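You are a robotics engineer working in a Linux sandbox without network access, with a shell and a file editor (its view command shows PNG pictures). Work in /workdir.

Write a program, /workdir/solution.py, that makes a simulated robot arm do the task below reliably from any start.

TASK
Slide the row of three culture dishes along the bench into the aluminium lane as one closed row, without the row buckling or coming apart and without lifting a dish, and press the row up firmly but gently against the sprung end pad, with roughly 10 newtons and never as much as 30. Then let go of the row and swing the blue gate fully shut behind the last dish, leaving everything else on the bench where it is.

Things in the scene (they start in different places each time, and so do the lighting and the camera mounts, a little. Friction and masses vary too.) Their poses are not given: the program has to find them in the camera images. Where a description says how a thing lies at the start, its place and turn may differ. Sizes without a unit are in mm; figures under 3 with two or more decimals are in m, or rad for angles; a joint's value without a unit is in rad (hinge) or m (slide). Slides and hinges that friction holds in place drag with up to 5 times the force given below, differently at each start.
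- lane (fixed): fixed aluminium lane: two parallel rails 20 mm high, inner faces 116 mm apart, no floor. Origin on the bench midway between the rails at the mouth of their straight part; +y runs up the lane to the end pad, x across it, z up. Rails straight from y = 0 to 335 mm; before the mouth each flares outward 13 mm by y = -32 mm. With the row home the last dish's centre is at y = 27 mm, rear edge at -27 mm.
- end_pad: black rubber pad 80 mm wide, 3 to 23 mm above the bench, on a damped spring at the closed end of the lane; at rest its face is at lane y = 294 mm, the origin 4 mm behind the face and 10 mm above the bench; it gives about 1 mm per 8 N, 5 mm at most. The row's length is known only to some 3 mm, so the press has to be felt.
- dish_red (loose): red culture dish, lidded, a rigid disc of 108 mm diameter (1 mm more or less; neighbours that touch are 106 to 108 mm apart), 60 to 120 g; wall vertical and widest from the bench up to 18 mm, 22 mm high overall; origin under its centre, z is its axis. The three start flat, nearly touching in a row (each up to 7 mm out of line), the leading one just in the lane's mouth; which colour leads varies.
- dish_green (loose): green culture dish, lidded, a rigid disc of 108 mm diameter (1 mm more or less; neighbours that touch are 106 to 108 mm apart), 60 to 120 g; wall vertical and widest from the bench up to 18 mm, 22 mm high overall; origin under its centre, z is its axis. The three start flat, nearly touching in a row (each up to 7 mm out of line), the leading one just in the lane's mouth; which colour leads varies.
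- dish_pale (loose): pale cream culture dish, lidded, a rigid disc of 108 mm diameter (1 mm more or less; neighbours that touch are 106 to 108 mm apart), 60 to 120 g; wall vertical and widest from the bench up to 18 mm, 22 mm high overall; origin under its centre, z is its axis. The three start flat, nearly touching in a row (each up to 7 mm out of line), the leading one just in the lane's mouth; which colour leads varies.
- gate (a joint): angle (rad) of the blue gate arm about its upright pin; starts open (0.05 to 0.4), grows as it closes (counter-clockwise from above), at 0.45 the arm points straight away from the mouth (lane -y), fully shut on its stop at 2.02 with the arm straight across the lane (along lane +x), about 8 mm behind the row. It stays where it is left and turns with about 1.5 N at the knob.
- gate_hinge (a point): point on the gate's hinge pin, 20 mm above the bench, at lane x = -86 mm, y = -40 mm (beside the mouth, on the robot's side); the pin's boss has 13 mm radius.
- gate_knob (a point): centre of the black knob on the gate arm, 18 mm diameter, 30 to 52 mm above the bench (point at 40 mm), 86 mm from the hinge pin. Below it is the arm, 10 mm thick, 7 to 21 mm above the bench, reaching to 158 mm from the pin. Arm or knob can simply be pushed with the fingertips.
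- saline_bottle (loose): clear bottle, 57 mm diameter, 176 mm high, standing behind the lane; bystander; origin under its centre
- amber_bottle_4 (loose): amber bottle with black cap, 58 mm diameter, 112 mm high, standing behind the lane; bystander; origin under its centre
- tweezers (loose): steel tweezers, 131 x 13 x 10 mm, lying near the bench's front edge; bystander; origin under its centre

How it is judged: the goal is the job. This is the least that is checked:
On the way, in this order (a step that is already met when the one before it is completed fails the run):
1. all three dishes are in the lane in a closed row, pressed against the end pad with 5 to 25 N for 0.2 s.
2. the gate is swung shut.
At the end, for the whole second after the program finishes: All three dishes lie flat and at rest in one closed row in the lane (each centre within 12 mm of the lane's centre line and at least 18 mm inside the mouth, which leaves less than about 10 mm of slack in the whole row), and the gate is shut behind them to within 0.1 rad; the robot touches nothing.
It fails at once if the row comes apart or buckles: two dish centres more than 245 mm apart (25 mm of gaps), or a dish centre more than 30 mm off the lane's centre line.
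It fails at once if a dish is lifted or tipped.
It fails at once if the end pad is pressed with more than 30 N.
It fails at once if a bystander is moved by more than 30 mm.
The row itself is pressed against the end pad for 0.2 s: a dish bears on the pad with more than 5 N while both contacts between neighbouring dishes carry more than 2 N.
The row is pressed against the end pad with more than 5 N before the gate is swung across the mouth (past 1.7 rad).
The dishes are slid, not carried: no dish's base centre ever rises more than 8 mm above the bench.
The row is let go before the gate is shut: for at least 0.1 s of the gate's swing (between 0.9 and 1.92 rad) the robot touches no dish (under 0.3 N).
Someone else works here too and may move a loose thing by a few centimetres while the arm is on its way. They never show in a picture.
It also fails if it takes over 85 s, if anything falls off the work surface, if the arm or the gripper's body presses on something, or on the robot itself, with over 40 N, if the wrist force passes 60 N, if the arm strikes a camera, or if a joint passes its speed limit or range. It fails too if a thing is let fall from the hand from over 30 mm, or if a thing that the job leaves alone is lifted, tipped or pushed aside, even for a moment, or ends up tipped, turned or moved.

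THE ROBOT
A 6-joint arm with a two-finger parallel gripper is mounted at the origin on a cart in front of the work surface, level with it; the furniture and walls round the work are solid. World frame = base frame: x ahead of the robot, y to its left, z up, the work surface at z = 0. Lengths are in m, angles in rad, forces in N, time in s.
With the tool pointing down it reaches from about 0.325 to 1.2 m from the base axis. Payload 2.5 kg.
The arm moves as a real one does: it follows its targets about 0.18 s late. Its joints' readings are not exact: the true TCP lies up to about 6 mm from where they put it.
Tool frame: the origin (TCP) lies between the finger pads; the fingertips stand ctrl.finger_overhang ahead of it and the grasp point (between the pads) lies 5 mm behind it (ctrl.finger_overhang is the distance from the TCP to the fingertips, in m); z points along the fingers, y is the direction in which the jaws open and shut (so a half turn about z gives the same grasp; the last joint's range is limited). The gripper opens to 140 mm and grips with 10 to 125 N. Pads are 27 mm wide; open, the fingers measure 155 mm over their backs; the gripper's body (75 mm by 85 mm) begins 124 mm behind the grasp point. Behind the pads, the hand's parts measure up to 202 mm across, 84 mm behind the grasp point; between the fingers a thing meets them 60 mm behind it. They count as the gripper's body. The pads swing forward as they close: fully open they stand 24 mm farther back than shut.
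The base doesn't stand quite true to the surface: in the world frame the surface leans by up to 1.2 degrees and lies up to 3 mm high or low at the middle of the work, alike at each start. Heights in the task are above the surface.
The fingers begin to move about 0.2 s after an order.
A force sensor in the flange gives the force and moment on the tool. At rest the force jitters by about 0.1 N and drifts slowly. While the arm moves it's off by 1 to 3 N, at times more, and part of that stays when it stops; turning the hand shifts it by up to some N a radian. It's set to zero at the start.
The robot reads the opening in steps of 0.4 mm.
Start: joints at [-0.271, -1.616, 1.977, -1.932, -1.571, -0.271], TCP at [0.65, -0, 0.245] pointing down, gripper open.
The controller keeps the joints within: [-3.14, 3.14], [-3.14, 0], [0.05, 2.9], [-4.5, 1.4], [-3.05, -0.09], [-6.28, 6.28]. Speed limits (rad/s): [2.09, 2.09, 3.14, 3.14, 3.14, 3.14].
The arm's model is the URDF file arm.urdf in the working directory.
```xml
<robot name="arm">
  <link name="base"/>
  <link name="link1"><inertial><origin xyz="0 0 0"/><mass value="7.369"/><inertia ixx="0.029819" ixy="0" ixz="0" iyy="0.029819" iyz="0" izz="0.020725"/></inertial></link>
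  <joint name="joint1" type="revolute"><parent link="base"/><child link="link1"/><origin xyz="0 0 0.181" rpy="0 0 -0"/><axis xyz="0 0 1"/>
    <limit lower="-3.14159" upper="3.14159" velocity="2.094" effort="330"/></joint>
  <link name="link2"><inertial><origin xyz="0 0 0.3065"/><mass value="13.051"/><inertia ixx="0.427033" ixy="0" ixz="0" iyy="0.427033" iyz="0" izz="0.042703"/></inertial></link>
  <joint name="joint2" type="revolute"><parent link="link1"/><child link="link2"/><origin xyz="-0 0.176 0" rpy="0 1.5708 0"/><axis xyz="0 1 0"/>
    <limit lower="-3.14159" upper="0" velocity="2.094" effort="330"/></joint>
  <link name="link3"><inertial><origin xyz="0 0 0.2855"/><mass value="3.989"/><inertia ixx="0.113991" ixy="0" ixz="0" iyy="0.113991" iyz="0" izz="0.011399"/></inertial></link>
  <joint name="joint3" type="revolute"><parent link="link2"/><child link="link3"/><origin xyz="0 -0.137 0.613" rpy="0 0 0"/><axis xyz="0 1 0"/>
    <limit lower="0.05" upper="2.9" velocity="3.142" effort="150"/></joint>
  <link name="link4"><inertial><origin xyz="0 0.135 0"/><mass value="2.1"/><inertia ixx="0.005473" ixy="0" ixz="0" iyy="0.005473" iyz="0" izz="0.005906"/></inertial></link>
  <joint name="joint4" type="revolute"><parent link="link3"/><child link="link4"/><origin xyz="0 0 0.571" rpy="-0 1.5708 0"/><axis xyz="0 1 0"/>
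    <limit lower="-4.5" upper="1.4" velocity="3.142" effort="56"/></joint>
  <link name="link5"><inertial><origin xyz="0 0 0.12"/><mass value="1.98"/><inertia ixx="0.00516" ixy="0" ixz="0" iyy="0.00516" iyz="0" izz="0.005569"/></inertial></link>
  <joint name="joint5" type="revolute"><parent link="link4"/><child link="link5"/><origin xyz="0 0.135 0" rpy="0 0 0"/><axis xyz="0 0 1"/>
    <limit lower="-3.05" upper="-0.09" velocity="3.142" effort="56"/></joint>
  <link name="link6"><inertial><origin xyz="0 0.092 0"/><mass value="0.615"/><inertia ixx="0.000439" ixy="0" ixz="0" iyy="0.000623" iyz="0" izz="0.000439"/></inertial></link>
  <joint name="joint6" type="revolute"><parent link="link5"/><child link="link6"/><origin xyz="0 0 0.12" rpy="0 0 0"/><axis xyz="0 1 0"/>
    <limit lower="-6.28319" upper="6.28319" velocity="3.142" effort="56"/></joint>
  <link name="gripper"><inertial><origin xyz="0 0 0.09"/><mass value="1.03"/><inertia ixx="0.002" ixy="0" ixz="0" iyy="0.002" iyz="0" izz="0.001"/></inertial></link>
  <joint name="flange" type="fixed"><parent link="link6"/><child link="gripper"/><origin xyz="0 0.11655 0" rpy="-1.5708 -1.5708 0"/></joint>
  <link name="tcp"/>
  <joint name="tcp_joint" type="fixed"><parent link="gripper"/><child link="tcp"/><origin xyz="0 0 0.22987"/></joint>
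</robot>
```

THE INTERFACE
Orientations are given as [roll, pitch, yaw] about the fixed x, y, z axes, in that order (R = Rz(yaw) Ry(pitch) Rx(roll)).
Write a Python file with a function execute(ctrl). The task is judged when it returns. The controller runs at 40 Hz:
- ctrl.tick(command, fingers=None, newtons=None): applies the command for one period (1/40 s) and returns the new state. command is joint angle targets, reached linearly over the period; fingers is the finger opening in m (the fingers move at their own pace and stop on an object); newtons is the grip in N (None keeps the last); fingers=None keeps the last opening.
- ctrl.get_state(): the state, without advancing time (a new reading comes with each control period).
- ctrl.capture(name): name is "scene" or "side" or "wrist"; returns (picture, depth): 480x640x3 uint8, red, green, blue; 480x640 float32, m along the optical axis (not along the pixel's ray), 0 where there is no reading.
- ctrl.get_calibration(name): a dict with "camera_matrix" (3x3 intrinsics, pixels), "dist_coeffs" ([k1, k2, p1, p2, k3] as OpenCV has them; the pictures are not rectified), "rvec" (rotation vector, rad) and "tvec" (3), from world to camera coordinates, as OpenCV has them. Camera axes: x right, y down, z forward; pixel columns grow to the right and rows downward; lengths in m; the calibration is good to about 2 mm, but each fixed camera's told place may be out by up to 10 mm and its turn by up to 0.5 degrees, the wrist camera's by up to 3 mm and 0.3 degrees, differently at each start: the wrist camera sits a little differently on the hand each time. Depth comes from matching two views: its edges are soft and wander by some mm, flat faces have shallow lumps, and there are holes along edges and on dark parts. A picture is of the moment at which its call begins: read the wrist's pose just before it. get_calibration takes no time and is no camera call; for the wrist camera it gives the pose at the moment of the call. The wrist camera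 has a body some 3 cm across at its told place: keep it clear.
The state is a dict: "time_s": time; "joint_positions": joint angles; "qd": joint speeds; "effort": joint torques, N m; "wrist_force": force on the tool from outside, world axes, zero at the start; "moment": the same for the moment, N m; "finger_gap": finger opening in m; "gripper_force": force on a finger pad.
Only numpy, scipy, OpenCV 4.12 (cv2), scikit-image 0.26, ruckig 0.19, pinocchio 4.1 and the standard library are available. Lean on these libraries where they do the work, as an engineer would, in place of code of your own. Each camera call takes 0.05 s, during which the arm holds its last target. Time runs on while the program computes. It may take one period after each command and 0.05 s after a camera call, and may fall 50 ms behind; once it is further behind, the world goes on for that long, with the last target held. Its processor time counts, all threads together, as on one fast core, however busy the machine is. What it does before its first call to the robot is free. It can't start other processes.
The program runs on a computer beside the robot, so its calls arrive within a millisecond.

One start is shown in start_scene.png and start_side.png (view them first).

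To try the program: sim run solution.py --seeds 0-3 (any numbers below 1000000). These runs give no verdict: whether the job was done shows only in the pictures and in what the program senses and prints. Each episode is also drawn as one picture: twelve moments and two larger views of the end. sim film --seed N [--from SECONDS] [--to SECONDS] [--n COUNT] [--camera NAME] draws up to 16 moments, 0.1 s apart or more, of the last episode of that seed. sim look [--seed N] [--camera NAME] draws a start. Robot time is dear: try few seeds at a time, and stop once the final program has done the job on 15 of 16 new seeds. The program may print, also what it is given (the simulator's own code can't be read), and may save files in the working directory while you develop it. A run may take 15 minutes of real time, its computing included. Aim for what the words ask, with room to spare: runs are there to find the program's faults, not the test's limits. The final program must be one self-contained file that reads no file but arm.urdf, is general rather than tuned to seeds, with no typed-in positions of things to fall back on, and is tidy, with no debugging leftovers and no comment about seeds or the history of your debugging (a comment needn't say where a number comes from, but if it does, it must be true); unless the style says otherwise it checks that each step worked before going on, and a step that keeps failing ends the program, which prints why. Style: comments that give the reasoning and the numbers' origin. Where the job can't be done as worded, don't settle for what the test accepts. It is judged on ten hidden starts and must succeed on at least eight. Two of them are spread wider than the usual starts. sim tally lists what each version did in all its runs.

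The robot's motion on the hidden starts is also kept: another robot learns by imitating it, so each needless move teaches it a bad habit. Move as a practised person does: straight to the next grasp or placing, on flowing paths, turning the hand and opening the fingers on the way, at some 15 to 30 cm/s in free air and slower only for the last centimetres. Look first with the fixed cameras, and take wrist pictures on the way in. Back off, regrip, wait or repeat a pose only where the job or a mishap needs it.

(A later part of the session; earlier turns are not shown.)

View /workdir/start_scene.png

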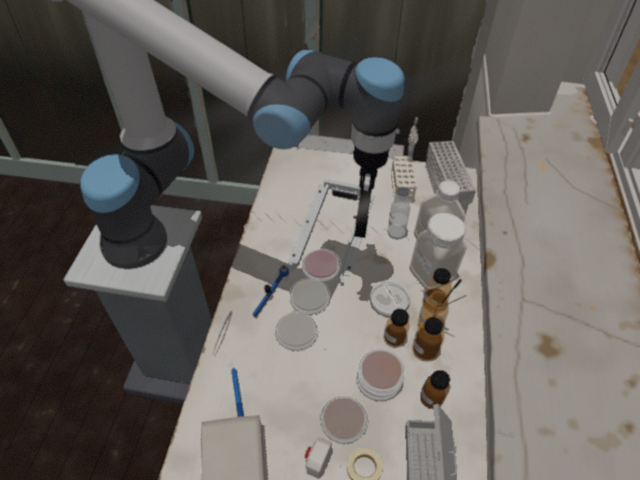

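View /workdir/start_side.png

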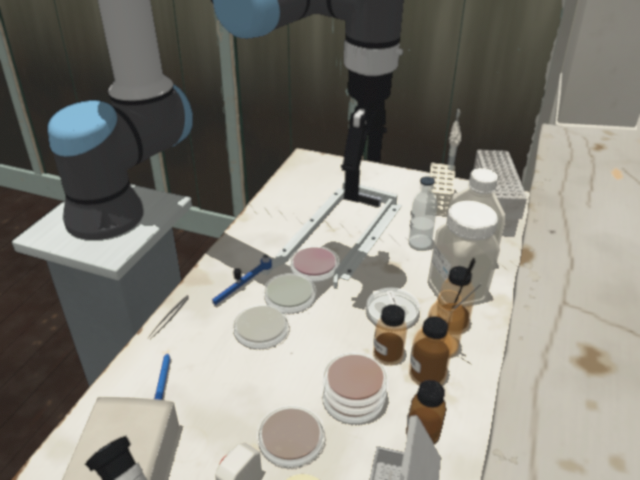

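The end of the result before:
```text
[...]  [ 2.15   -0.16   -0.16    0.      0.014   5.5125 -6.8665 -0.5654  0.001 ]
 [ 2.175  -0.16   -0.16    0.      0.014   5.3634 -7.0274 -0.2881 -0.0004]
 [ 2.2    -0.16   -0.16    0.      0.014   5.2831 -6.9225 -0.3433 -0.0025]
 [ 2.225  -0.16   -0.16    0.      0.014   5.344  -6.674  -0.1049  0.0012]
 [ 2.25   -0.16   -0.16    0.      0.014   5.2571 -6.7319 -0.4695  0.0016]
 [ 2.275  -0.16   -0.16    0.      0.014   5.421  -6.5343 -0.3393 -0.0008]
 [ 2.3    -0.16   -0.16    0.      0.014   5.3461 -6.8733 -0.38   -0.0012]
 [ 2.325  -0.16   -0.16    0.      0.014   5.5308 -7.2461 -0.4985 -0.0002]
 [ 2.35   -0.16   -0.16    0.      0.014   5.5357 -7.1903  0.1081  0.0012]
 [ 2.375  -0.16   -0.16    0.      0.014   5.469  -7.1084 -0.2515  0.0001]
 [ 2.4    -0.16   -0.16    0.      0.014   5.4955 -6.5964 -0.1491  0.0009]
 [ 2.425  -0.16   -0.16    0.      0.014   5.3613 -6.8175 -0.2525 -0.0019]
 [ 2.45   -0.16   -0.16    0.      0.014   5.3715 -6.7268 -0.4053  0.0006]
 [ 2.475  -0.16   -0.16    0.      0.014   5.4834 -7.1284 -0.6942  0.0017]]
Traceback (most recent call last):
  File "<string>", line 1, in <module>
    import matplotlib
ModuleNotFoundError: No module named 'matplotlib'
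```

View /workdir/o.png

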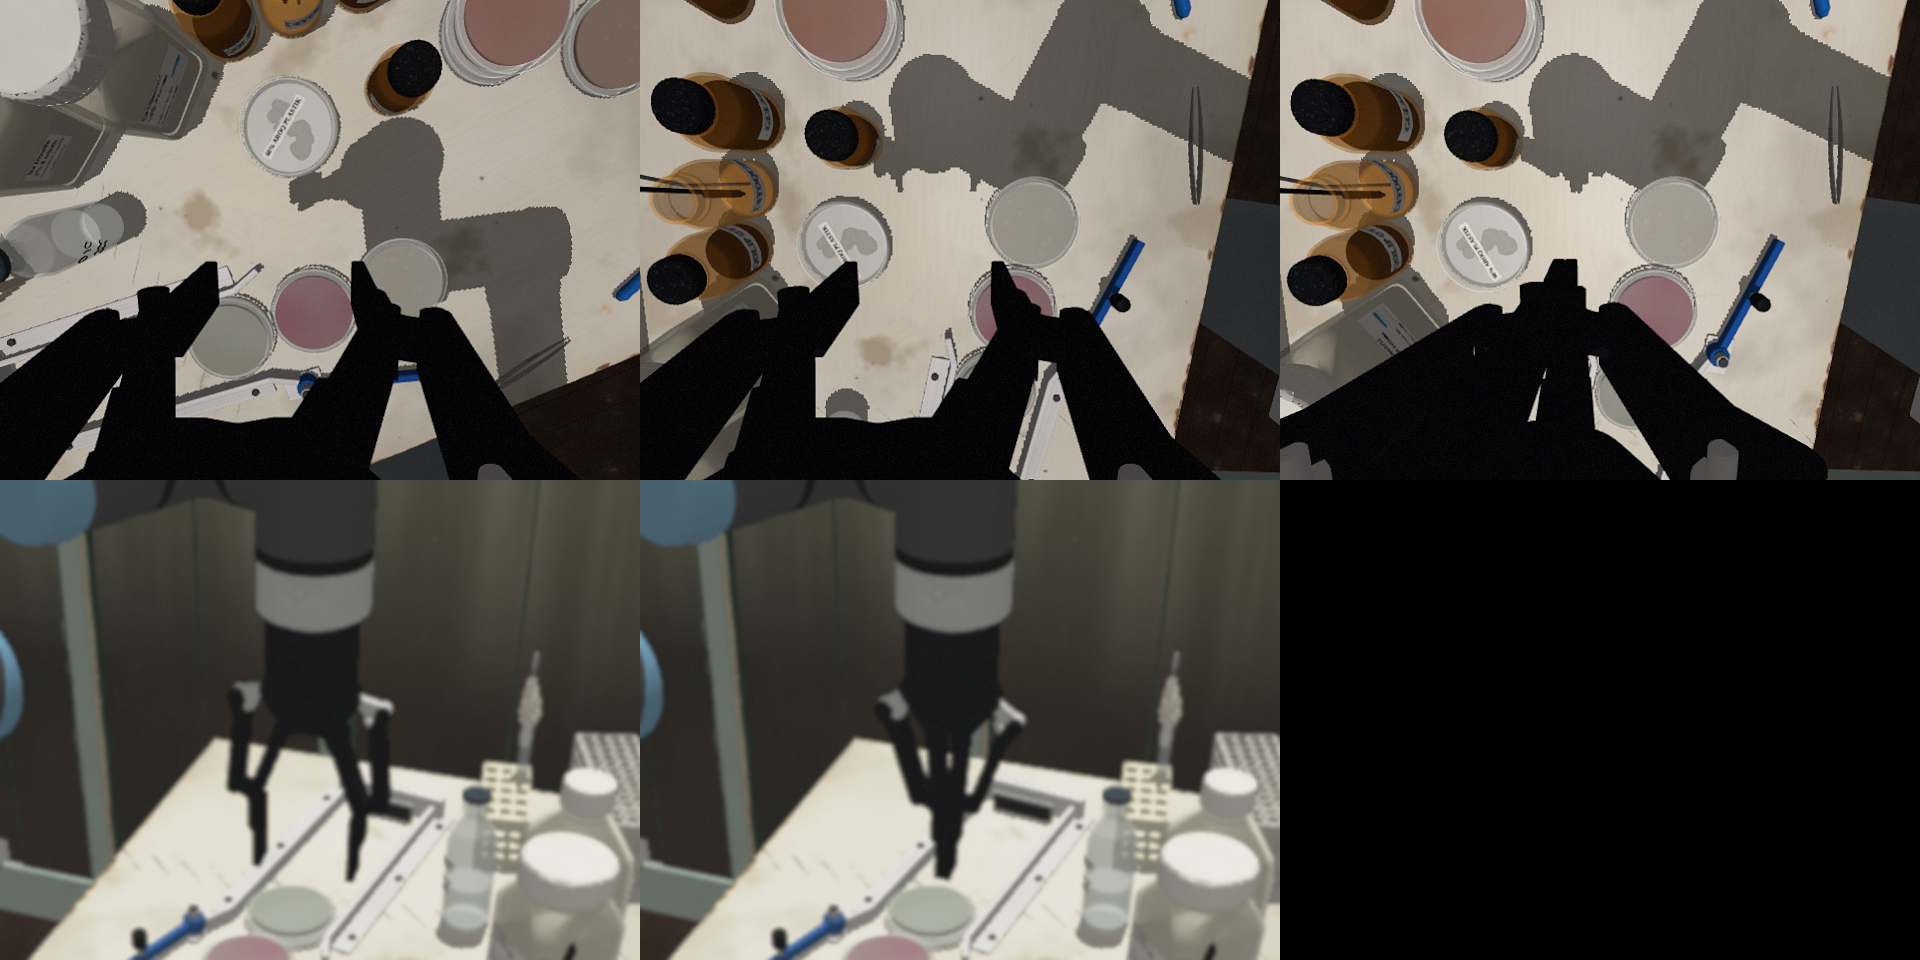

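```bash
cd /workdir; cat > solution.py <<'E'
"""Slide three culture dishes into the lane, press them home and shut the gate.

The two fingertips, part open, cradle the back of the last dish. A cradle holds
that dish sideways, so it can be steered, and unlike a grasp it fits between the
rails. A pushed row of discs buckles by itself, so the wrist camera watches the
middle dish and the last dish is steered to keep it in line. The end pad and the
gate's stop are found by feel.

Units are m, rad, N and s. "Lane coordinates" are the task's: x across the lane,
y up it from the mouth, z above the bench.
"""
from collections import deque

import cv2
import numpy as np
import pinocchio as pin
from ruckig import ControlInterface, InputParameter, OutputParameter, Ruckig, Synchronization
from scipy.optimize import least_squares

DT = 1 / 40

# Sizes given in the task.
DISH_R = 0.054
PITCH = 0.107                       # centre to centre of dishes that touch
PAD_FACE_Y = 0.294
HOME_Y = 0.027                      # the last dish's centre with the row home
RAIL_END_Y = 0.335
FLARE_OUT, FLARE_LENGTH = 0.013, 0.032
HINGE = np.array([-0.086, -0.040])
KNOB_ARM, KNOB_R, KNOB_TOP = 0.086, 0.009, 0.052
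GATE_AWAY, GATE_SHUT = 0.45, 2.02   # arm along lane -y; arm on its stop
PAD_HALF_WIDTH = 0.0135
FINGER_THICKNESS = 0.0075           # (155 over the backs - 140 open) / 2

# Sizes measured in wrist depth pictures.
RAIL_X = 0.062                      # middle of a rail: inner face at 58 mm, 8 mm thick
LID_R, LID_LEVEL = 0.0485, 0.018    # the lid's outline, traced at this height

# The cradle touches the dish 45 degrees either side of its back, which steers
# it well, and leaves over 10 mm between each finger and its rail.
CRADLE = 0.076
CRADLE_REACH = PAD_HALF_WIDTH + np.sqrt(DISH_R**2 - (CRADLE / 2)**2)   # TCP to dish centre
CRADLE_RETRACT = 0.005              # the pads' swing: 24 mm at 140 mm open, about 5 mm here
PUSH_Z = 0.008                      # fingertips: clear of the bench, well down the 18 mm wall
KNOB_Z = 0.032                      # fingertips: on the knob, above dishes, rails and tweezers
PRESS = 10.0


class Failure(Exception):
    """A step did not work; the message says why."""


def rot2(angle):
    c, s = np.cos(angle), np.sin(angle)
    return np.array([[c, -s], [s, c]])


class Frame:
    """A frame lying on the bench, whose surface is z = plane . (x, y, 1) in the world."""

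    def __init__(self, plane, xy=(0.0, 0.0), yaw=0.0):
        self.plane, self.yaw = plane, yaw
        self.origin = np.array([xy[0], xy[1], plane @ [xy[0], xy[1], 1.0]])
        z = np.array([-plane[0], -plane[1], 1.0])
        x = np.array([np.cos(yaw), np.sin(yaw), plane[:2] @ [np.cos(yaw), np.sin(yaw)]])
        x, z = x / np.linalg.norm(x), z / np.linalg.norm(z)
        self.R = np.column_stack([x, np.cross(z, x), z])

    def world(self, p):
        return np.asarray(p) @ self.R.T + self.origin

    def local(self, p):
        return (np.asarray(p) - self.origin) @ self.R

    def moved(self, x, y, turn=0.0):
        return Frame(self.plane, self.world([x, y, 0.0])[:2], self.yaw + turn)

    def on(self, plane):
        return Frame(plane, self.origin[:2], self.yaw)


# ---------------------------------------------------------------- seeing

class View:
    """One camera picture, read as if seen from straight above the bench."""

    def __init__(self, ctrl, name):
        self.cal = ctrl.get_calibration(name)     # first: it is the pose of this moment
        self.rgb, self.depth = ctrl.capture(name)
        self.R = cv2.Rodrigues(np.asarray(self.cal["rvec"], float))[0]
        self.eye = -self.R.T @ np.ravel(self.cal["tvec"])

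    def survey(self, frame, centre, half, step, level):
        """Look at a grid of places `level` above the bench, `half` either side of `centre`.

        Returns the grid's xy, the point (in `frame`) that the camera really sees in the
        direction of each place (NaN without a reading), and the colour there.
        """
        nx, ny = (2 * np.round(np.broadcast_to(half, 2) / step) + 1).astype(int)
        corner = np.array([centre[0] - step * (nx // 2), centre[1] - step * (ny // 2), level])
        to_camera = self.R @ np.column_stack(
            [frame.R[:, 0] * step, frame.R[:, 1] * step, frame.world(corner) - self.eye])
        # A plane's picture is a homography plus lens distortion: what rectification undoes.
        u, v = cv2.initUndistortRectifyMap(self.cal["camera_matrix"], self.cal["dist_coeffs"],
                                           None, np.linalg.inv(to_camera), (nx, ny), cv2.CV_32FC1)
        depth = cv2.remap(self.depth, u, v, cv2.INTER_NEAREST)
        i, j = np.meshgrid(np.arange(nx), np.arange(ny))
        expected = to_camera[2, 0] * i + to_camera[2, 1] * j + to_camera[2, 2]
        scale = np.where((depth > 0) & (expected > 0), depth / expected, np.nan)
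        grid = corner + step * np.dstack([i, j, 0 * i])
        eye = frame.local(self.eye)
        seen = eye + (grid - eye) * scale[..., None]
        return grid[..., :2], seen, cv2.remap(self.rgb, u, v, cv2.INTER_NEAREST)

    def bench(self, frame, centre, half, doubt):
        """Fit the bench's plane, which lies within `doubt` of `frame`, around `centre`."""
        points = self.survey(frame, centre, half, np.max(half) / 40, 0.0)[1].reshape(-1, 3)
        points = points[np.abs(points[:, 2]) < doubt]
        if len(points) < 200:
            raise Failure("the bench is not to be seen")
        off = points[:, 2] - np.median(points[:, 2])
        world = frame.world(points)
        A = np.column_stack([world[:, :2], np.ones(len(world))])
        # The band narrows until the rails' 4 mm feet fall outside it.
        for band in (0.010, 0.006, 0.004, 0.003, 0.002):
            flat = np.abs(off) < band
            plane = np.linalg.lstsq(A[flat], world[flat, 2], rcond=None)[0]
            off = world[:, 2] - A @ plane
        return plane


def raised(height):
    """+1 for things about as high as dishes and rails, -1 for bare bench, 0 if hidden."""
    return np.where(height < 0.035, np.clip(height / 0.008 - 1, -1, 1), 0).astype(np.float32)


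def rail_x(y):
    return RAIL_X + FLARE_OUT * np.clip(-y / FLARE_LENGTH, 0, None)


def layout_template(x, y):
    """Weights for the lane with the row waiting at its mouth, at lane places x, y."""
    # The leading dish is just in the mouth and the others nearly touch.
    to_dish = np.min([np.hypot(x, y - 0.010 + k * (PITCH + 0.003)) for k in range(3)], axis=0)
    to_rail = np.abs(np.abs(x) - rail_x(y))
    along = (y > -FLARE_LENGTH) & (y < RAIL_END_Y)
    weight = np.zeros(x.shape, np.float32)
    weight[(to_dish > 0.062) & (to_dish < 0.080) & ((x > -0.060) | (y < -0.21))] = -1
    weight[along & (to_rail > 0.012) & (to_rail < 0.030)] = -1
    weight[to_dish < 0.046] = 1
    weight[along & (to_rail < 0.005)] = 4       # as much weight as the bare strips beside it
    return weight


def match_layout(view, frame, centre, half, step, turns):
    """The lane frame, among `turns` of `frame`, at which the template fits best; and its score."""
    size = 0.35
    xy, seen, _ = view.survey(frame, centre, np.add(half, size), step, 0.018)
    evidence = raised(seen[..., 2])
    axis = step * np.arange(-round(size / step), round(size / step) + 1)
    places = np.dstack(np.meshgrid(axis, axis))
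    best = (-np.inf,)
    for turn in turns:
        weight = layout_template(*np.moveaxis(places @ rot2(turn), -1, 0))
        score = cv2.matchTemplate(evidence, weight, cv2.TM_CCORR) / np.abs(weight).sum()
        _, top, _, (i, j) = cv2.minMaxLoc(score)
        if top > best[0]:
            best = (top, *xy[j + len(axis) // 2, i + len(axis) // 2], turn)
    return frame.moved(*best[1:]), best[0]


def find_layout(view):
    """The lane, to a centimetre or two, from a fixed camera; and how well it matched."""
    centre, half = (0.65, 0.0), (0.30, 0.40)    # the bench within reach in front of the robot
    bench = Frame(view.bench(Frame(np.zeros(3)), centre, half, 0.04))
    lane, _ = match_layout(view, bench, centre, half, 0.010, np.arange(-np.pi, np.pi, 0.1))
    return match_layout(view, lane, (0, 0), 0.02, 0.004, np.arange(-0.09, 0.1, 0.03))


def find_dish(view, lane, guess, doubt):
    """Centre (lane xy) of the dish within `doubt` of `guess`, or None if too little of it shows."""
    guess = np.asarray(guess[:2], float)
    if doubt > 0.008:
        # Too far off for an outline fit: first slide a disc with a bare ring round it about.
        step, n = 0.003, 19
        xy, seen, _ = view.survey(lane, guess, doubt + n * step, step, 0.021)
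        r = step * np.hypot(*np.mgrid[-n:n + 1, -n:n + 1])
        disc = ((r < LID_R) - 2.0 * ((r > LID_R + 0.003) & (r < n * step))).astype(np.float32)
        height = seen[..., 2]
        lid = np.where(height < 0.030, np.sign(height - LID_LEVEL), 0).astype(np.float32)
        i, j = cv2.minMaxLoc(cv2.matchTemplate(lid, disc, cv2.TM_CCORR))[3]
        guess = xy[j + n, i + n]
    xy, seen, _ = view.survey(lane, guess, 0.062, 0.001, LID_LEVEL)
    height = seen[..., 2]
    lid = (height > LID_LEVEL).astype(np.uint8)
    outline = cv2.morphologyEx(lid, cv2.MORPH_GRADIENT, np.ones((3, 3), np.uint8)) > 0
    # Edges of fingers, of holes in the depth and of the picture are not the lid's.
    hidden = cv2.dilate((~(height < 0.030)).astype(np.uint8), np.ones((7, 7), np.uint8)) > 0
    points = xy[outline & ~hidden]
    centre = guess
    for band in (0.008, 0.004, 0.0025):
        rim = points[np.abs(np.linalg.norm(points - centre, axis=1) - LID_R) < band]
        if len(rim) < 120:                      # about 50 mm of outline
            return None
        for _ in range(3):
            radial = rim - centre
            r = np.linalg.norm(radial, axis=1)
            centre = centre + np.linalg.lstsq(radial / r[:, None], r - LID_R, rcond=None)[0]
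    return centre


def refine_lane(view, lane, dishes, doubt):
    """Fit the lane to the rails and the hinge pin in a wrist picture; None if they don't show."""
    xy, seen, _ = view.survey(lane, (0, 0.12), (0.12, 0.19), 0.002, 0.020)
    height = seen[..., 2]
    to_hinge = np.linalg.norm(seen[..., :2] - HINGE, axis=-1)
    free = np.min([np.linalg.norm(xy - d[:2], axis=-1) for d in dishes], axis=0) > DISH_R + 0.001
    rails = xy[(height > 0.016) & (height < 0.024) & free & (to_hinge > 0.022)]
    top = seen[(height > 0.029) & (height < 0.050) & (to_hinge < 0.012 + doubt)][:, :2]

    def rail_misfit(pose, points):
        x, y = ((points - pose[:2]) @ rot2(pose[2])).T
        return np.abs(x) - rail_x(y), (y > -FLARE_LENGTH) & (y < PAD_FACE_Y - 0.02)

    def misfit(pose, points):
        # The weak pull toward the old pose holds whatever this picture leaves open.
        parts = [rail_misfit(pose, points)[0], pose * [1, 1, 0.7]]
        if len(top) >= 10:
            parts.append(4 * ((np.median(top, axis=0) - pose[:2]) @ rot2(pose[2]) - HINGE))
        return np.concatenate(parts)

    pose = np.zeros(3)
    for band in (0.005 + doubt, 0.008, 0.006):
        off, along = rail_misfit(pose, rails)
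        points = rails[along & (np.abs(off) < band)]
        if len(points) < 60:                    # about 40 mm of rail
            return None
        pose = least_squares(misfit, pose, args=(points,), method="lm", max_nfev=20).x
    return lane.moved(*pose)


def find_gate(view, lane):
    """The gate's angle, from the blue top of its arm; None if too little of it shows."""
    xy, seen, rgb = view.survey(lane, HINGE, 0.16, 0.002, 0.021)
    red, blue = rgb[..., 0].astype(float), rgb[..., 2].astype(float)
    arm = xy[(blue > 1.6 * red + 8) & (np.abs(seen[..., 2] - 0.021) < 0.005)] - HINGE
    r = np.linalg.norm(arm, axis=1)
    arm = arm[(r > 0.035) & (r < 0.160)]
    if len(arm) < 25:
        return None
    return GATE_AWAY + np.median(np.arctan2(arm[:, 0], -arm[:, 1]))


# ---------------------------------------------------------------- moving

class Arm:
    """Jerk-limited motion of the downward-pointing hand in world (x, y, z, yaw)."""

    def __init__(self, ctrl, model):
        self.ctrl, self.model, self.data = ctrl, model, model.createData()
        self.tcp = model.getFrameId("tcp")
        self.state = ctrl.get_state()
        self.q = np.array(self.state["joint_positions"])
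        self.fingers = None
        self.forces = deque([self.state["wrist_force"]], maxlen=8)
        start = self.fk(self.q)
        self.otg, self.plan, self.out = Ruckig(4, DT), InputParameter(4), OutputParameter(4)
        self.plan.current_position = [*start.translation, np.arctan2(*start.rotation[1::-1, 0])]
        self.plan.max_acceleration = [0.7, 0.7, 0.7, 6.0]
        self.plan.max_jerk = [8.0, 8.0, 8.0, 50.0]

    def fk(self, q):
        pin.framesForwardKinematics(self.model, self.data, q)
        return self.data.oMf[self.tcp].copy()

    @property
    def target(self):
        """Where the TCP has been ordered to."""
        return np.array(self.plan.current_position[:3])

    @property
    def yaw(self):
        return self.plan.current_position[3]

    @property
    def position(self):
        """Where the TCP is; it trails the target by 0.18 s."""
        return self.fk(self.state["joint_positions"]).translation

    def force(self, samples):
        """The wrist force, averaged over the last few periods."""
        return np.mean(list(self.forces)[-samples:], axis=0)

    def toward(self, goal, yaw, speed):
        """One period of travel to `goal`, which may change at any time. Returns the way left."""
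        way = np.abs(goal - self.target) + 1e-9
        self.plan.control_interface = ControlInterface.Position
        self.plan.target_position, self.plan.target_velocity = [*goal, yaw], [0.0] * 4
        self.plan.max_velocity = [speed * way.max() / np.linalg.norm(way)] * 3 + [1.8]
        # The turn does not wait for the travel, so pictures on the way see the lane as the push will.
        self.plan.per_dof_synchronization = [Synchronization.Time] * 3 + [Synchronization.No]
        self.step()
        return np.linalg.norm(goal - self.target)

    def drive(self, velocity, turn_rate=0.0):
        """One period at `velocity`."""
        self.plan.control_interface = ControlInterface.Velocity
        self.plan.target_velocity = [*velocity, turn_rate]
        self.plan.per_dof_synchronization = [Synchronization.No] * 4
        self.step()

    def step(self):
        self.otg.update(self.plan, self.out)
        self.out.pass_to_input(self.plan)
        goal = pin.SE3(pin.rpy.rpyToMatrix(np.pi, 0.0, self.yaw), self.target)
        for _ in range(3):                      # Newton steps from the last period's solution
            error = pin.log6(self.fk(self.q).actInv(goal)).vector
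            J = pin.computeFrameJacobian(self.model, self.data, self.q, self.tcp, pin.LOCAL)
            self.q = self.q + np.linalg.solve(J, error)
        if np.any(self.q < self.model.lowerPositionLimit) or np.any(self.q > self.model.upperPositionLimit):
            raise Failure("the path leaves the joints' range")
        self.state = self.ctrl.tick(self.q, fingers=self.fingers)
        self.forces.append(self.state["wrist_force"])
        if self.state["time_s"] > 80:
            raise Failure("out of time")


def braking(distance, cruise, creep):
    """Speed that falls from `cruise` to `creep` over `distance`, too gently for a dish to coast."""
    distance = max(distance, 0.0)
    return min(cruise, creep + min(np.sqrt(2 * 0.3 * distance), 5.0 * distance))


# ---------------------------------------------------------------- the job

class Job:
    def __init__(self, ctrl, model):
        self.ctrl, self.arm = ctrl, Arm(ctrl, model)
        self.lane = None
        self.dishes = None      # world positions: leading, middle, last
        self.gate = None
        self.seat = np.array([0.0, CRADLE_REACH])   # cradled dish's centre from the TCP, lane xy
        self.zero = None        # force reading with the hand turned for the push and free

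    # The hand in lane coordinates. With `yaw` 0 the jaws lie across the lane and the wrist
    # camera leads, looking down on the row.

    def tip_drop(self):
        return self.ctrl.finger_overhang - (CRADLE_RETRACT if self.arm.fingers else 0.0)

    def tips(self, tcp):
        return self.lane.local(tcp) - [0, 0, self.tip_drop()]

    def toward(self, tips, speed, yaw=0.0):
        goal = self.lane.world(np.add(tips, [0, 0, self.tip_drop()]))
        return self.arm.toward(goal, self.lane.yaw + np.pi / 2 + yaw, speed)

    def slide(self, velocity, height, turn_rate=0.0):
        """Move along the bench, keeping the fingertips at `height`."""
        climb = np.clip(4.0 * (height - self.tips(self.arm.target)[2]), -0.03, 0.03)
        self.arm.drive(self.lane.R @ [*velocity, climb], turn_rate)

    def dish(self, k):
        return self.lane.local(self.dishes[k])[:2]

    def resistance(self, samples):
        """Force against the push."""
        return (self.zero - self.arm.force(samples)) @ self.lane.R[:, 1]

    def look(self, dishes=(), doubt=0.0, rails=None):
        """Take a wrist picture; update the bench, the `dishes` named and, given its doubt, the lane."""
        view = View(self.ctrl, "wrist")
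        below = self.lane.local(view.eye)
        self.lane = self.lane.on(view.bench(self.lane, below[:2], 0.7 * below[2], 0.03))
        found = []
        for k in dishes:
            centre = find_dish(view, self.lane, self.dish(k), doubt)
            if centre is not None:
                self.dishes[k] = self.lane.world([*centre, 0.0])
                found.append(k)
        if rails is not None:
            lane = refine_lane(view, self.lane, self.lane.local(self.dishes), rails)
            if lane is not None:
                self.lane = lane
                found.append("lane")
        return view, found

    def locate(self):
        """Find the lane and the row with the fixed cameras, then sharpen that with the wrist's."""
        for name in ("side", "scene"):
            self.lane, score = find_layout(View(self.ctrl, name))
            if score > 0.45:
                break
        else:
            raise Failure("neither fixed camera shows the lane with the row at its mouth")
        view = View(self.ctrl, "wrist")
        lane = self.lane.on(view.bench(self.lane, (0, 0), 0.3, 0.04))
        self.lane, _ = match_layout(view, lane, (0, 0), 0.032, 0.004, (-0.03, 0.0, 0.03))
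        row = [(0.0, 0.010 - k * (PITCH + 0.003)) for k in range(3)]
        self.dishes = self.lane.world(np.column_stack([row, np.zeros(3)]))
        self.lane = refine_lane(view, self.lane, row, 0.008) or self.lane

    def approach(self):
        """Swoop down behind the last dish, looking on the way in case it has been moved."""
        def behind(gap, height):
            return [*(self.dish(2) - self.seat - [0, gap]), height]

        self.arm.fingers = CRADLE
        hover = 0.050           # fingertips 28 mm above the lids
        # From 130 mm before the mouth the camera sees the rails, the gate and the row together.
        while self.tips(self.arm.position)[1] > -0.130:
            self.toward(behind(0.018, hover), 0.28)
        view, found = self.look((0, 1, 2), 0.030, rails=0.008)
        self.gate = find_gate(view, self.lane)
        while self.toward(behind(0.018, hover), 0.28) > 0.010:
            pass
        if 2 not in self.look((1, 2), 0.040)[1]:
            raise Failure("the last dish is not to be seen")
        self.zero = self.arm.force(6)
        while self.toward(behind(0.010, PUSH_Z), 0.10) > 0.003:
            if (self.arm.force(2) - self.zero)[2] > 10:
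                raise Failure("the fingers came down on something")

    def steer_in(self):
        """Push until the middle dish is between the rails, steering so that the row stays straight."""
        while True:
            here = self.tips(self.arm.position)[:2]
            _, found = self.look((1, 2), 0.015)
            middle, last = self.dish(1), self.dish(2)
            if middle[1] > -0.010:
                return
            # A disc runs away from the side it is pushed from: to bring the middle dish back,
            # the last one goes farther out on the same side.
            aim = np.clip(2.0 * middle[0], -0.016, 0.016) * np.clip(-middle[1] / 0.040, 0, 1)
            for _ in range(6):
                speed = 0.055
                x = self.tips(self.arm.target)[0] + self.seat[0]
                self.slide([np.clip(6.0 * (aim - x), -0.6 * speed, 0.6 * speed), speed], PUSH_Z)
            for k in (1, 2):
                self.dishes[k] = self.dishes[k] + self.lane.R[:, 1] * (self.tips(self.arm.position)[1] - here[1])

    def run_home(self):
        pass


def execute(ctrl):
    job = Job(ctrl, pin.buildModelFromUrdf("arm.urdf"))
    try:
        job.locate()
        job.approach()
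        job.steer_in()
    except Failure as reason:
        print("Stopped:", reason)
E
cat > off.py <<'E'
import pickle,time,numpy as np,cv2,glob,pinocchio as pin
import solution as S
cv2.setNumThreads(1)
np.set_printoptions(suppress=True,precision=4,linewidth=170)
class C:
    finger_overhang=.014
    def __init__(s,d):s.d=d
    def get_calibration(s,n):return s.d[n][1]
    def capture(s,n):return s.d[n][0]
    def get_state(s):return s.d['state']
if __name__=='__main__':
  for f in sorted(glob.glob('data/s*.pkl')):
    c=C(pickle.load(open(f,'rb')));print(f)
    for n in('side','scene'):
        t=time.time();l,sc=S.find_layout(S.View(c,n));print('  ',n,l.origin,round(l.yaw,3),round(sc,2),round(time.time()-t,3))
    j=S.Job(c,pin.buildModelFromUrdf('arm.urdf'));t=time.time();j.locate();print('   wrist',j.lane.origin,round(j.lane.yaw,3),round(time.time()-t,3))
    t=time.time();v,fo=j.look((0,1,2),.03,.008);g=S.find_gate(v,j.lane);print('   again',j.lane.origin,round(j.lane.yaw,3),fo,j.lane.local(j.dishes)[:,:2].ravel(),g,round(time.time()-t,3))
E
OMP_NUM_THREADS=1 python off.py
```

```text
data/s0.pkl
   side [0.5506 0.094  0.0018] -0.142 0.6 0.153
   scene [0.5494 0.096  0.0106] -0.142 0.55 0.139
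   wrist [0.5531 0.0759 0.0038] -0.147 0.178
   again [0.5531 0.075  0.0038] -0.147 [0, 1, 2, 'lane'] [ 0.001   0.0319  0.0014 -0.0783  0.0064 -0.1874] 0.25260444015011907 0.044
data/s1.pkl
   side [ 0.5506 -0.0339 -0.0008] 0.128 0.72 0.137
   scene [ 0.5552 -0.0273  0.0004] 0.158 0.62 0.134
   wrist [ 0.5484 -0.0299  0.0051] 0.126 0.164
   again [ 0.5482 -0.0296  0.005 ] 0.124 [0, 1, 2, 'lane'] [-0.0038  0.0091 -0.0027 -0.1002 -0.0046 -0.2098] None 0.028
data/s2.pkl
   side [ 0.5699  0.09   -0.0008] -0.142 0.59 0.129
   scene [0.5605 0.094  0.0038] -0.142 0.57 0.125
   wrist [0.5684 0.0707 0.0026] -0.128 0.154
   again [0.5686 0.071  0.0026] -0.127 [0, 1, 2, 'lane'] [-0.0018  0.0223 -0.009  -0.0872 -0.0148 -0.1968] 0.31090405851792857 0.028
data/s3.pkl
   side [ 0.5797  0.114  -0.0129] 0.028 0.58 0.137
   scene [ 0.5738  0.1058 -0.0075] 0.018 0.46 0.136
   wrist [0.578  0.1043 0.0054] 0.023 0.164
   again [0.5777 0.1046 0.0054] 0.021 [0, 1, 2, 'lane'] [-0.0057  0.0106 -0.0058 -0.0996 -0.0093 -0.2077] 0.2879818676490975 0.025
data/s4.pkl
   side [ 0.5649 -0.0474  0.0028] -0.142 0.69 0.135
   scene [ 0.5594 -0.044   0.0093] -0.142 0.64 0.126
   wrist [ 0.5752 -0.038   0.0021] -0.131 0.151
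   again [ 0.5752 -0.0381  0.0021] -0.131 [0, 1, 2, 'lane'] [-0.0006  0.0055  0.0016 -0.1038 -0.0021 -0.2136] None 0.027
data/s5.pkl
   side [0.566  0.0402 0.0078] -0.072 0.58 0.122
   scene [ 0.562   0.0403 -0.0034] -0.102 0.53 0.125
   wrist [0.5785 0.0424 0.0027] -0.07 0.137
   again [0.578  0.0435 0.0027] -0.072 [0, 1, 2, 'lane'] [-0.0059  0.0061 -0.015  -0.1036 -0.0217 -0.2123] 0.2526044401501192 0.022
data/s6.pkl
   side [0.5758 0.1362 0.0002] -0.042 0.6 0.119
   scene [0.5656 0.1322 0.0035] -0.042 0.48 0.11
   wrist [0.5709 0.1232 0.005 ] -0.039 0.142
   again [0.5709 0.1228 0.0049] -0.041 [0, 1, 2, 'lane'] [ 0.0025  0.0203  0.0019 -0.0896 -0.0044 -0.1994] 0.13795787843746665 0.025
data/s7.pkl
   side [ 0.57    0.09   -0.0003] -0.042 0.58 0.113
   scene [0.57   0.09   0.0012] -0.072 0.54 0.118
   wrist [0.5745 0.0714 0.0022] -0.082 0.128
   again [0.574  0.0708 0.0021] -0.084 [0, 1, 2, 'lane'] [-0.0031  0.0288  0.0028 -0.0815  0.0008 -0.1913] 0.29339812301798457 0.021
```

```bash
cd /workdir; python - <<'E'
s=open('solution.py').read()
s=s.replace('''    # The leading dish is just in the mouth and the others nearly touch.
    to_dish = np.min([np.hypot(x, y - 0.010 + k * (PITCH + 0.003)) for k in range(3)], axis=0)
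''','''    to_dish = np.min([np.hypot(x, y - centre) for centre in WAITING_Y], axis=0)
''')
s=s.replace('''traced at this height
''','''traced at this height
WAITING_Y = 0.019 - 0.110 * np.arange(3)    # the dishes at the start, give or take 15 mm
''')
s=s.replace('''        row = [(0.0, 0.010 - k * (PITCH + 0.003)) for k in range(3)]
        self.dishes = self.lane.world(np.column_stack([row, np.zeros(3)]))
        self.lane = refine_lane(view, self.lane, row, 0.008) or self.lane
''','''        self.dishes = self.lane.world(np.outer(WAITING_Y, [0, 1, 0]))
        self.read(view, (0, 1, 2), 0.030, rails=0.008)
''')
a=s.index('    def look(self');b=s.index('        below = ')
s=s[:a]+'''    def look(self, dishes=(), doubt=0.0, rails=None):
        return self.read(View(self.ctrl, "wrist"), dishes, doubt, rails)

    def read(self, view, dishes, doubt, rails):
        """Update the bench, the `dishes` named and, given its doubt, the lane and the gate.

        Returns what was found; the rest keeps its last estimate.
        """
'''+s[b:]
s=s.replace('''                found.append("lane")
        return view, found
''','''                found.append("lane")
            gate = find_gate(view, self.lane)
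            if gate is not None:
                self.gate = gate
                found.append("gate")
        return found
''')
s=s.replace('''        view, found = self.look((0, 1, 2), 0.030, rails=0.008)
        self.gate = find_gate(view, self.lane)
''','''        self.look((0, 1, 2), 0.036, rails=0.008)
''').replace("self.look((1, 2), 0.040)[1]","self.look((1, 2), 0.040)")
s=s[:s.index('    def steer_in')]+'''    def push(self, aim, speed):
        """One period of pushing, with the last dish steered toward lane x = `aim`."""
        x = self.tips(self.arm.target)[0] + self.seat[0]
        # Within 31 degrees of straight ahead the dish stays on both fingers.
        self.slide([np.clip(6.0 * (aim - x), -0.6 * abs(speed), 0.6 * abs(speed)), speed], PUSH_Z)

    def track(self, rails=None):
        """Look at the two rear dishes during the push. Returns what was found."""
        hand = self.tips(self.arm.position)[:2]
        middle, last = self.dish(1), self.dish(2)
        cradled = hand[1] + self.seat[1] > last[1] + 0.005
        if cradled:
            last = hand + self.seat
            middle[1] = max(middle[1], last[1] + PITCH)
            self.dishes[1:] = self.lane.world([[*middle, 0], [*last, 0]])
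        tcp = self.arm.position
        found = self.look((1, 2), 0.0, rails)
        if cradled and 2 in found:
            # The seated dish shows where the fingers really are in this camera's picture,
            # which cancels the error of the camera's mount.
            self.seat += 0.5 * (self.dish(2) - self.tips(tcp)[:2] - self.seat)
        return found

    def steer_in(self):
        """Push until the middle dish is between the rails, steering so that the row stays straight."""
        unseen = 0
        while self.dish(1)[1] < -0.015:
            # A disc runs away from the side it is pushed from: to bring the middle dish back,
            # the last one goes farther out on the same side, but keeps 10 mm inside the 30 mm
            # that count as buckled. Once the flares have the middle dish, the aim is the centre.
            x, y = self.dish(1)
            aim = np.clip(2.2 * x, -0.020, 0.020) * np.clip(-y / 0.040, 0, 1)
            for _ in range(7):
                self.push(aim, 0.055)
                if self.resistance(3) > 15:
                    raise Failure("the row jammed at the mouth")
            unseen = 0 if 1 in self.track() else unseen + 1
            if unseen > 2:
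                raise Failure("lost sight of the middle dish")

    def run_home(self):
        """Push on briskly, to 7 mm short of the pad: the row's length and the lane's place are in doubt."""
        checks = [-0.085, -0.045]   # the last dish is about to meet the flares, now in view
        while (left := HOME_Y - 0.007 - self.tips(self.arm.target)[1] - self.seat[1]) > 0:
            self.push(0.0, braking(left, 0.10, CREEP))
            if self.resistance(3) > 15:
                raise Failure("the row jammed in the lane")
            if checks and self.tips(self.arm.position)[1] + self.seat[1] > checks[0]:
                checks.pop(0)
                self.track(rails=0.003)

    def creep(self, advance, resistance, reach):
        """Repeat `advance` until `resistance` jumps, for `reach` at most. Returns its level before.

        The sensor's offset wanders and friction adds to it, so the jump is taken against the
        readings of a moment ago. None means that nothing was met.
        """
        recent = deque([resistance(8)] * 8, maxlen=20)
        for _ in range(int(reach / CREEP / DT)):
            advance(CREEP)
            recent.append(resistance(1))
            level = np.median(list(recent)[:-4])
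            if resistance(2) > level + 3.0:
                return level
        return None

    def press(self):
        """Feel for the pad and hold the row against it."""
        def advance(speed):
            self.slide([0.0, speed], PUSH_Z)

        level = self.creep(advance, self.resistance, 0.018)
        if level is None:
            raise Failure("the end pad was not felt")
        pending, held = CREEP * LAG, 0.0    # travel that is ordered but not yet made
        for _ in range(int(5.0 / DT)):
            force = self.resistance(2) - level
            speed = np.clip(6.0 * ((PRESS - force) / STIFFNESS - pending), -CREEP, CREEP)
            pending += (speed - pending / LAG) * DT
            advance(speed)
            held = held + DT if abs(force - PRESS) < 2.0 else 0.0
            if held > 0.45:                 # twice the 0.2 s asked for
                break
        else:
            raise Failure("the press did not settle near 10 N")
        y = self.tips(self.arm.position)[1] + self.seat[1]
        if abs(y - HOME_Y) > 0.010:
            raise Failure(f"the row stopped {1000 * (HOME_Y - y):.0f} mm short of home")
        print(f"Row home, pressed with {force:.1f} N.")

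    def release(self):
        """Back out level: fingers that rose while still pressing would lift the dish by friction."""
        start = self.tips(self.arm.position)[1]
        while self.tips(self.arm.position)[1] > start - 0.002:
            self.slide([0.0, -0.030], PUSH_Z)

    @staticmethod
    def at_knob(angle, gap):
        """Lane xy of shut fingers whose back is `gap` behind the knob of a gate at `angle`."""
        return HINGE + rot2(angle - GATE_AWAY) @ [-(KNOB_R + FINGER_THICKNESS + gap), -KNOB_ARM]

    def reach_knob(self):
        """Arch over the gate, shutting the fingers on the way, and come down outside its knob."""
        if self.gate is None:
            raise Failure("the gate is not to be seen")
        outside, yaw = self.at_knob(self.gate, 0.014), self.gate - GATE_AWAY
        clear = KNOB_TOP + 0.022
        here = self.tips(self.arm.target)
        turned = self.arm.yaw - self.lane.yaw - np.pi / 2
        while self.tips(self.arm.target)[2] < 0.036:    # above rails and dishes
            self.toward([here[0], here[1] - 0.015, clear], 0.20, turned)
        self.arm.fingers = 0.0
        while self.toward([*outside, clear], 0.25, yaw) > 0.015:
            pass
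        free = self.arm.force(4)
        while self.toward([*outside, KNOB_Z], 0.15, yaw) > 0.006:
            if (self.arm.force(2) - free)[2] > 10:
                raise Failure("the fingers came down on the gate")

    def swing(self):
        """Push the knob round with the back of a finger, turning with it, until the stop is felt."""
        lever = self.at_knob(GATE_AWAY, 0.0) - HINGE
        radius, offset = np.linalg.norm(lever), np.arctan2(lever[0], -lever[1])

        def angle(tcp):
            """The gate's angle if the finger were on the knob."""
            x, y = self.tips(tcp)[:2] - HINGE
            return GATE_AWAY + np.arctan2(x, -y) - offset

        def advance(speed):
            spoke = self.tips(self.arm.target)[:2] - HINGE
            r = np.linalg.norm(spoke)
            turned = self.arm.yaw - self.lane.yaw - np.pi / 2
            self.slide(rot2(np.arctan2(spoke[1], spoke[0])) @ [6.0 * (radius - r), speed], KNOB_Z,
                       speed / radius + 3.0 * (angle(self.arm.target) - GATE_AWAY - turned))

        def resistance(samples):
            return -self.arm.force(samples) @ self.lane.R[:, 1]

        while (left := (GATE_SHUT - angle(self.arm.target)) * radius - 0.005) > 0:
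            advance(braking(left, 0.12, CREEP))
        return self.creep(advance, resistance, 0.015) is not None

    def withdraw(self):
        """Leave the knob backward, so as not to drag it, and rise to where the gate can be checked."""
        x, y, _ = self.tips(self.arm.position)
        turned = self.arm.yaw - self.lane.yaw - np.pi / 2
        while self.tips(self.arm.target)[1] > y - 0.003:
            self.slide([0.0, -0.06], KNOB_Z)
        while self.toward([x, y - 0.030, 0.100], 0.20, turned) > 1e-4:
            pass

    def shut_gate(self):
        for _ in range(2):
            self.reach_knob()
            felt = self.swing()
            self.withdraw()
            seen = "gate" in self.look(rails=0.003)
            # The picture is good to a few hundredths of a radian; without one, the feel decides.
            if (self.gate > GATE_SHUT - 0.07) if seen else felt:
                print("Gate shut.")
                return
        raise Failure("the gate would not shut")


def execute(ctrl):
    job = Job(ctrl, pin.buildModelFromUrdf("arm.urdf"))
    try:
        job.locate()
        job.approach()
        job.steer_in()
        job.run_home()
        job.press()
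        job.release()
        job.shut_gate()
    except Failure as reason:
        print("Stopped:", reason)
'''
s=s.replace('''PRESS = 10.0
''','''PRESS = 10.0
STIFFNESS = 8000.0                  # N/m, the pad's
LAG = 0.18                          # of the arm behind its targets
CREEP = 0.007                       # the lag carries the hand 1.3 mm on after a touch: 10 N at the pad
''')
open('solution.py','w').write(s)
E
cat > devtail.py <<'E'

# ---- dev logging
import pickle as _pk, time as _tm, os as _os
_exec=execute
def execute(ctrl):
    np.set_printoptions(suppress=True,precision=1,linewidth=170)
    L=[];V=[];J=[];ph=['']
    def wrap(cls,name):
        f=getattr(cls,name)
        def g(self,*a,**k):
            if not J:J.append(self)
            ph[0]=name;t0=ctrl.get_state()['time_s'];r=f(self,*a,**k)
            print(f'[{name}] {t0:.2f}-{ctrl.get_state()["time_s"]:.2f} tips',self.tips(self.arm.position)*1e3,r);return r
        setattr(cls,name,g)
    for n in('locate','approach','steer_in','run_home','press','release','reach_knob','swing','withdraw'):wrap(Job,n)
    rd=Job.read
    def read(self,view,*a,**k):
        old=self.lane;t=_tm.process_time();r=rd(self,view,*a,**k);t=_tm.process_time()-t
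        V.append((view.cal,view.rgb,view.depth,self.lane.plane,self.lane.origin,self.lane.yaw,self.dishes.copy()))
        print(f'  t{ctrl.get_state()["time_s"]:.2f} {t*1e3:.0f}ms',r,'tip',self.tips(self.arm.position)*1e3,'d',self.lane.local(self.dishes)[:,:2].ravel()*1e3,'dl',old.local(self.lane.origin)*1e3,f'{self.lane.yaw-old.yaw:.3f} g',self.gate and round(self.gate,3),'seat',self.seat*1e3);return r
    Job.read=read
    st=Arm.step
    def step(self):
        st(self);j=J[0];L.append((ph[0],self.state['time_s'],*j.tips(self.target)*1e3,*j.tips(self.position)*1e3,*(self.state['wrist_force']@j.lane.R),self.yaw,self.state['finger_gap']*1e3))
    Arm.step=step
    try:_exec(ctrl)
    finally:
        fin={n:(ctrl.get_calibration(n),ctrl.capture(n)[0]) for n in('scene','side')}
        _pk.dump((L,V,fin),open(f'data/run_{_tm.time():.0f}_{_os.getpid()}.pkl','wb'))
E
cat > go.sh <<'E'
cat solution.py devtail.py > dev.py
for s in "$@"; do sim run dev.py --seeds $s-$s; mv data/run_*.pkl data/r$s.pkl; done
E
bash go.sh 5
```

```text
seed 5: ran (16.1 s)
  peaks (forces smoothed over 0.04 s; joint_speed as a share of its limit): {'wrist_N': 14.56, 'joint_speed': 0.69}
  printed:
      t0.10 29ms [0, 1, 2, 'lane', 'gate'] tip [ 79.9 -41.1 226.2] d [  -5.9    7.4  -14.8 -101.9  -20.9 -210.6] dl [-1.   4.7  0. ] -0.001 g 0.267 seat [ 0.  51.9]
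    [locate] 0.00-0.10 tips [ 79.9 -41.1 226.2] None
      t0.95 28ms [0, 1, 2, 'lane', 'gate'] tip [  38.9 -136.3  159.2] d [  -4.9    7.7  -14.8 -101.5  -19.9 -211. ] dl [ 0.6  0.8 -0.7] -0.001 g 0.236 seat [ 0.  51.9]
      t1.57 8ms [1, 2] tip [  -3.4 -253.2   75.1] d [  -4.9    7.7  -14.  -101.3  -20.5 -210.3] dl [-0.  0. -1.] 0.000 g 0.236 seat [ 0.  51.9]
    [approach] 0.10-2.15 tips [ -20.2 -276.    23.6] None
      t2.38 4ms [1, 2] tip [ -20.5 -272.6   11.5] d [  -4.9    7.7  -13.7 -101.   -20.5 -209.8] dl [-0.   0.  -0.2] 0.000 g 0.236 seat [ 0.  51.9]
      t2.60 4ms [1, 2] tip [ -20.1 -264.9    8.2] d [  -4.9    7.7  -14.4 -101.   -20.5 -209.9] dl [ 0.  -0.   0.1] 0.000 g 0.236 seat [ 0.  51.9]
      t2.83 8ms [1, 2] tip [ -20.  -255.5    8. ] d [  -4.9    7.7  -13.8  -96.5  -18.4 -203.4] dl [ 0.  -0.   0.1] 0.000 g 0.236 seat [ 0.  51.9]
      t3.05 8ms [1, 2] tip [ -20.  -245.9    7.9] d [  -4.9    7.7  -14.4  -87.   -18.5 -193.7] dl [ 0.  -0.   0.1] 0.000 g 0.236 seat [ 0.8 52. ]
      t3.27 8ms [1, 2] tip [ -20.5 -236.3    7.9] d [  -4.9    7.7  -15.8  -77.4  -19.1 -184. ] dl [ 0.  -0.   0.1] 0.000 g 0.236 seat [ 1.1 52.1]
      t3.50 4ms [1, 2] tip [ -20.9 -226.7    7.9] d [  -4.9    7.7  -17.6  -67.6  -19.4 -174.7] dl [ 0.  -0.   0.1] 0.000 g 0.236 seat [ 1.3 52.2]
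      t3.73 8ms [1, 2] tip [ -21.1 -217.     7.9] d [  -4.9    7.7  -19.2  -58.3  -19.7 -164.8] dl [ 0.  -0.   0.2] 0.000 g 0.236 seat [ 1.4 52.1]
      t3.95 8ms [1, 2] tip [ -21.2 -207.4    7.9] d [  -4.9    7.7  -19.4  -48.8  -19.7 -155.4] dl [ 0. -0.  0.] 0.000 g 0.236 seat [ 1.4 52.2]
      t4.17 4ms [1, 2] tip [ -21.3 -197.8    7.9] d [  -4.9    7.7  -18.7  -38.9  -19.7 -145.7] dl [ 0.  -0.   0.1] 0.000 g 0.236 seat [ 1.4 52.1]
      t4.40 4ms [1, 2] tip [ -21.2 -188.2    7.9] d [  -4.9    7.7  -14.8  -29.4  -19.7 -136.1] dl [ 0. -0.  0.] 0.000 g 0.236 seat [ 1.5 52.1]
      t4.62 8ms [1, 2] tip [ -20.6 -178.6    7.9] d [  -4.9    7.7  -10.7  -20.   -19.  -126.6] dl [ 0.  -0.   0.1] 0.000 g 0.236 seat [ 1.5 52.1]
      t4.85 12ms [1, 2] tip [ -17.6 -169.     7.9] d [  -4.9    7.7   -7.7  -10.4  -16.1 -116.9] dl [ 0. -0.  0.] 0.000 g 0.236 seat [ 1.6 52.1]
    [steer_in] 2.15-4.85 tips [ -17.6 -169.     7.9] None
      t5.35 16ms [1, 2, 'lane', 'gate'] tip [  -2.1 -136.5    7.9] d [ -3.    6.8   2.3  22.5  -0.4 -84.4] dl [-1.9  0.9  0.2] 0.001 g 0.243 seat [ 1.5 52.1]
      t5.80 16ms [1, 2, 'lane', 'gate'] tip [ -0.8 -98.    7.7] d [ -2.9   5.2   3.4  61.    0.8 -46.1] dl [-0.1  1.6  0.3] -0.000 g 0.237 seat [ 1.6 52. ]
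    [run_home] 4.85-6.55 tips [ -1.6 -35.1   8.1] None
    Row home, pressed with 8.5 N.
    [press] 6.55-9.28 tips [ -1.4 -22.2   8.2] None
    [release] 9.28-9.57 tips [ -1.6 -24.3   8.1] None
    [reach_knob] 9.57-11.15 tips [-132.7 -116.    56.4] None
    [swing] 11.15-13.75 tips [ -0.6 -57.4  31.8] True
    [withdraw] 13.75-14.65 tips [  0.2 -83.   90. ] None
      t14.70 16ms ['lane', 'gate'] tip [  3.3 -82.   89.7] d [  0.4   6.1   6.9  61.9   3.9 -45.2] dl [-3.3 -0.9  0.3] 0.004 g 2.021 seat [ 1.6 52. ]
    Gate shut.
seed 5 drawn, picture: /workdir/pics/film_10_5.png
1 run
```

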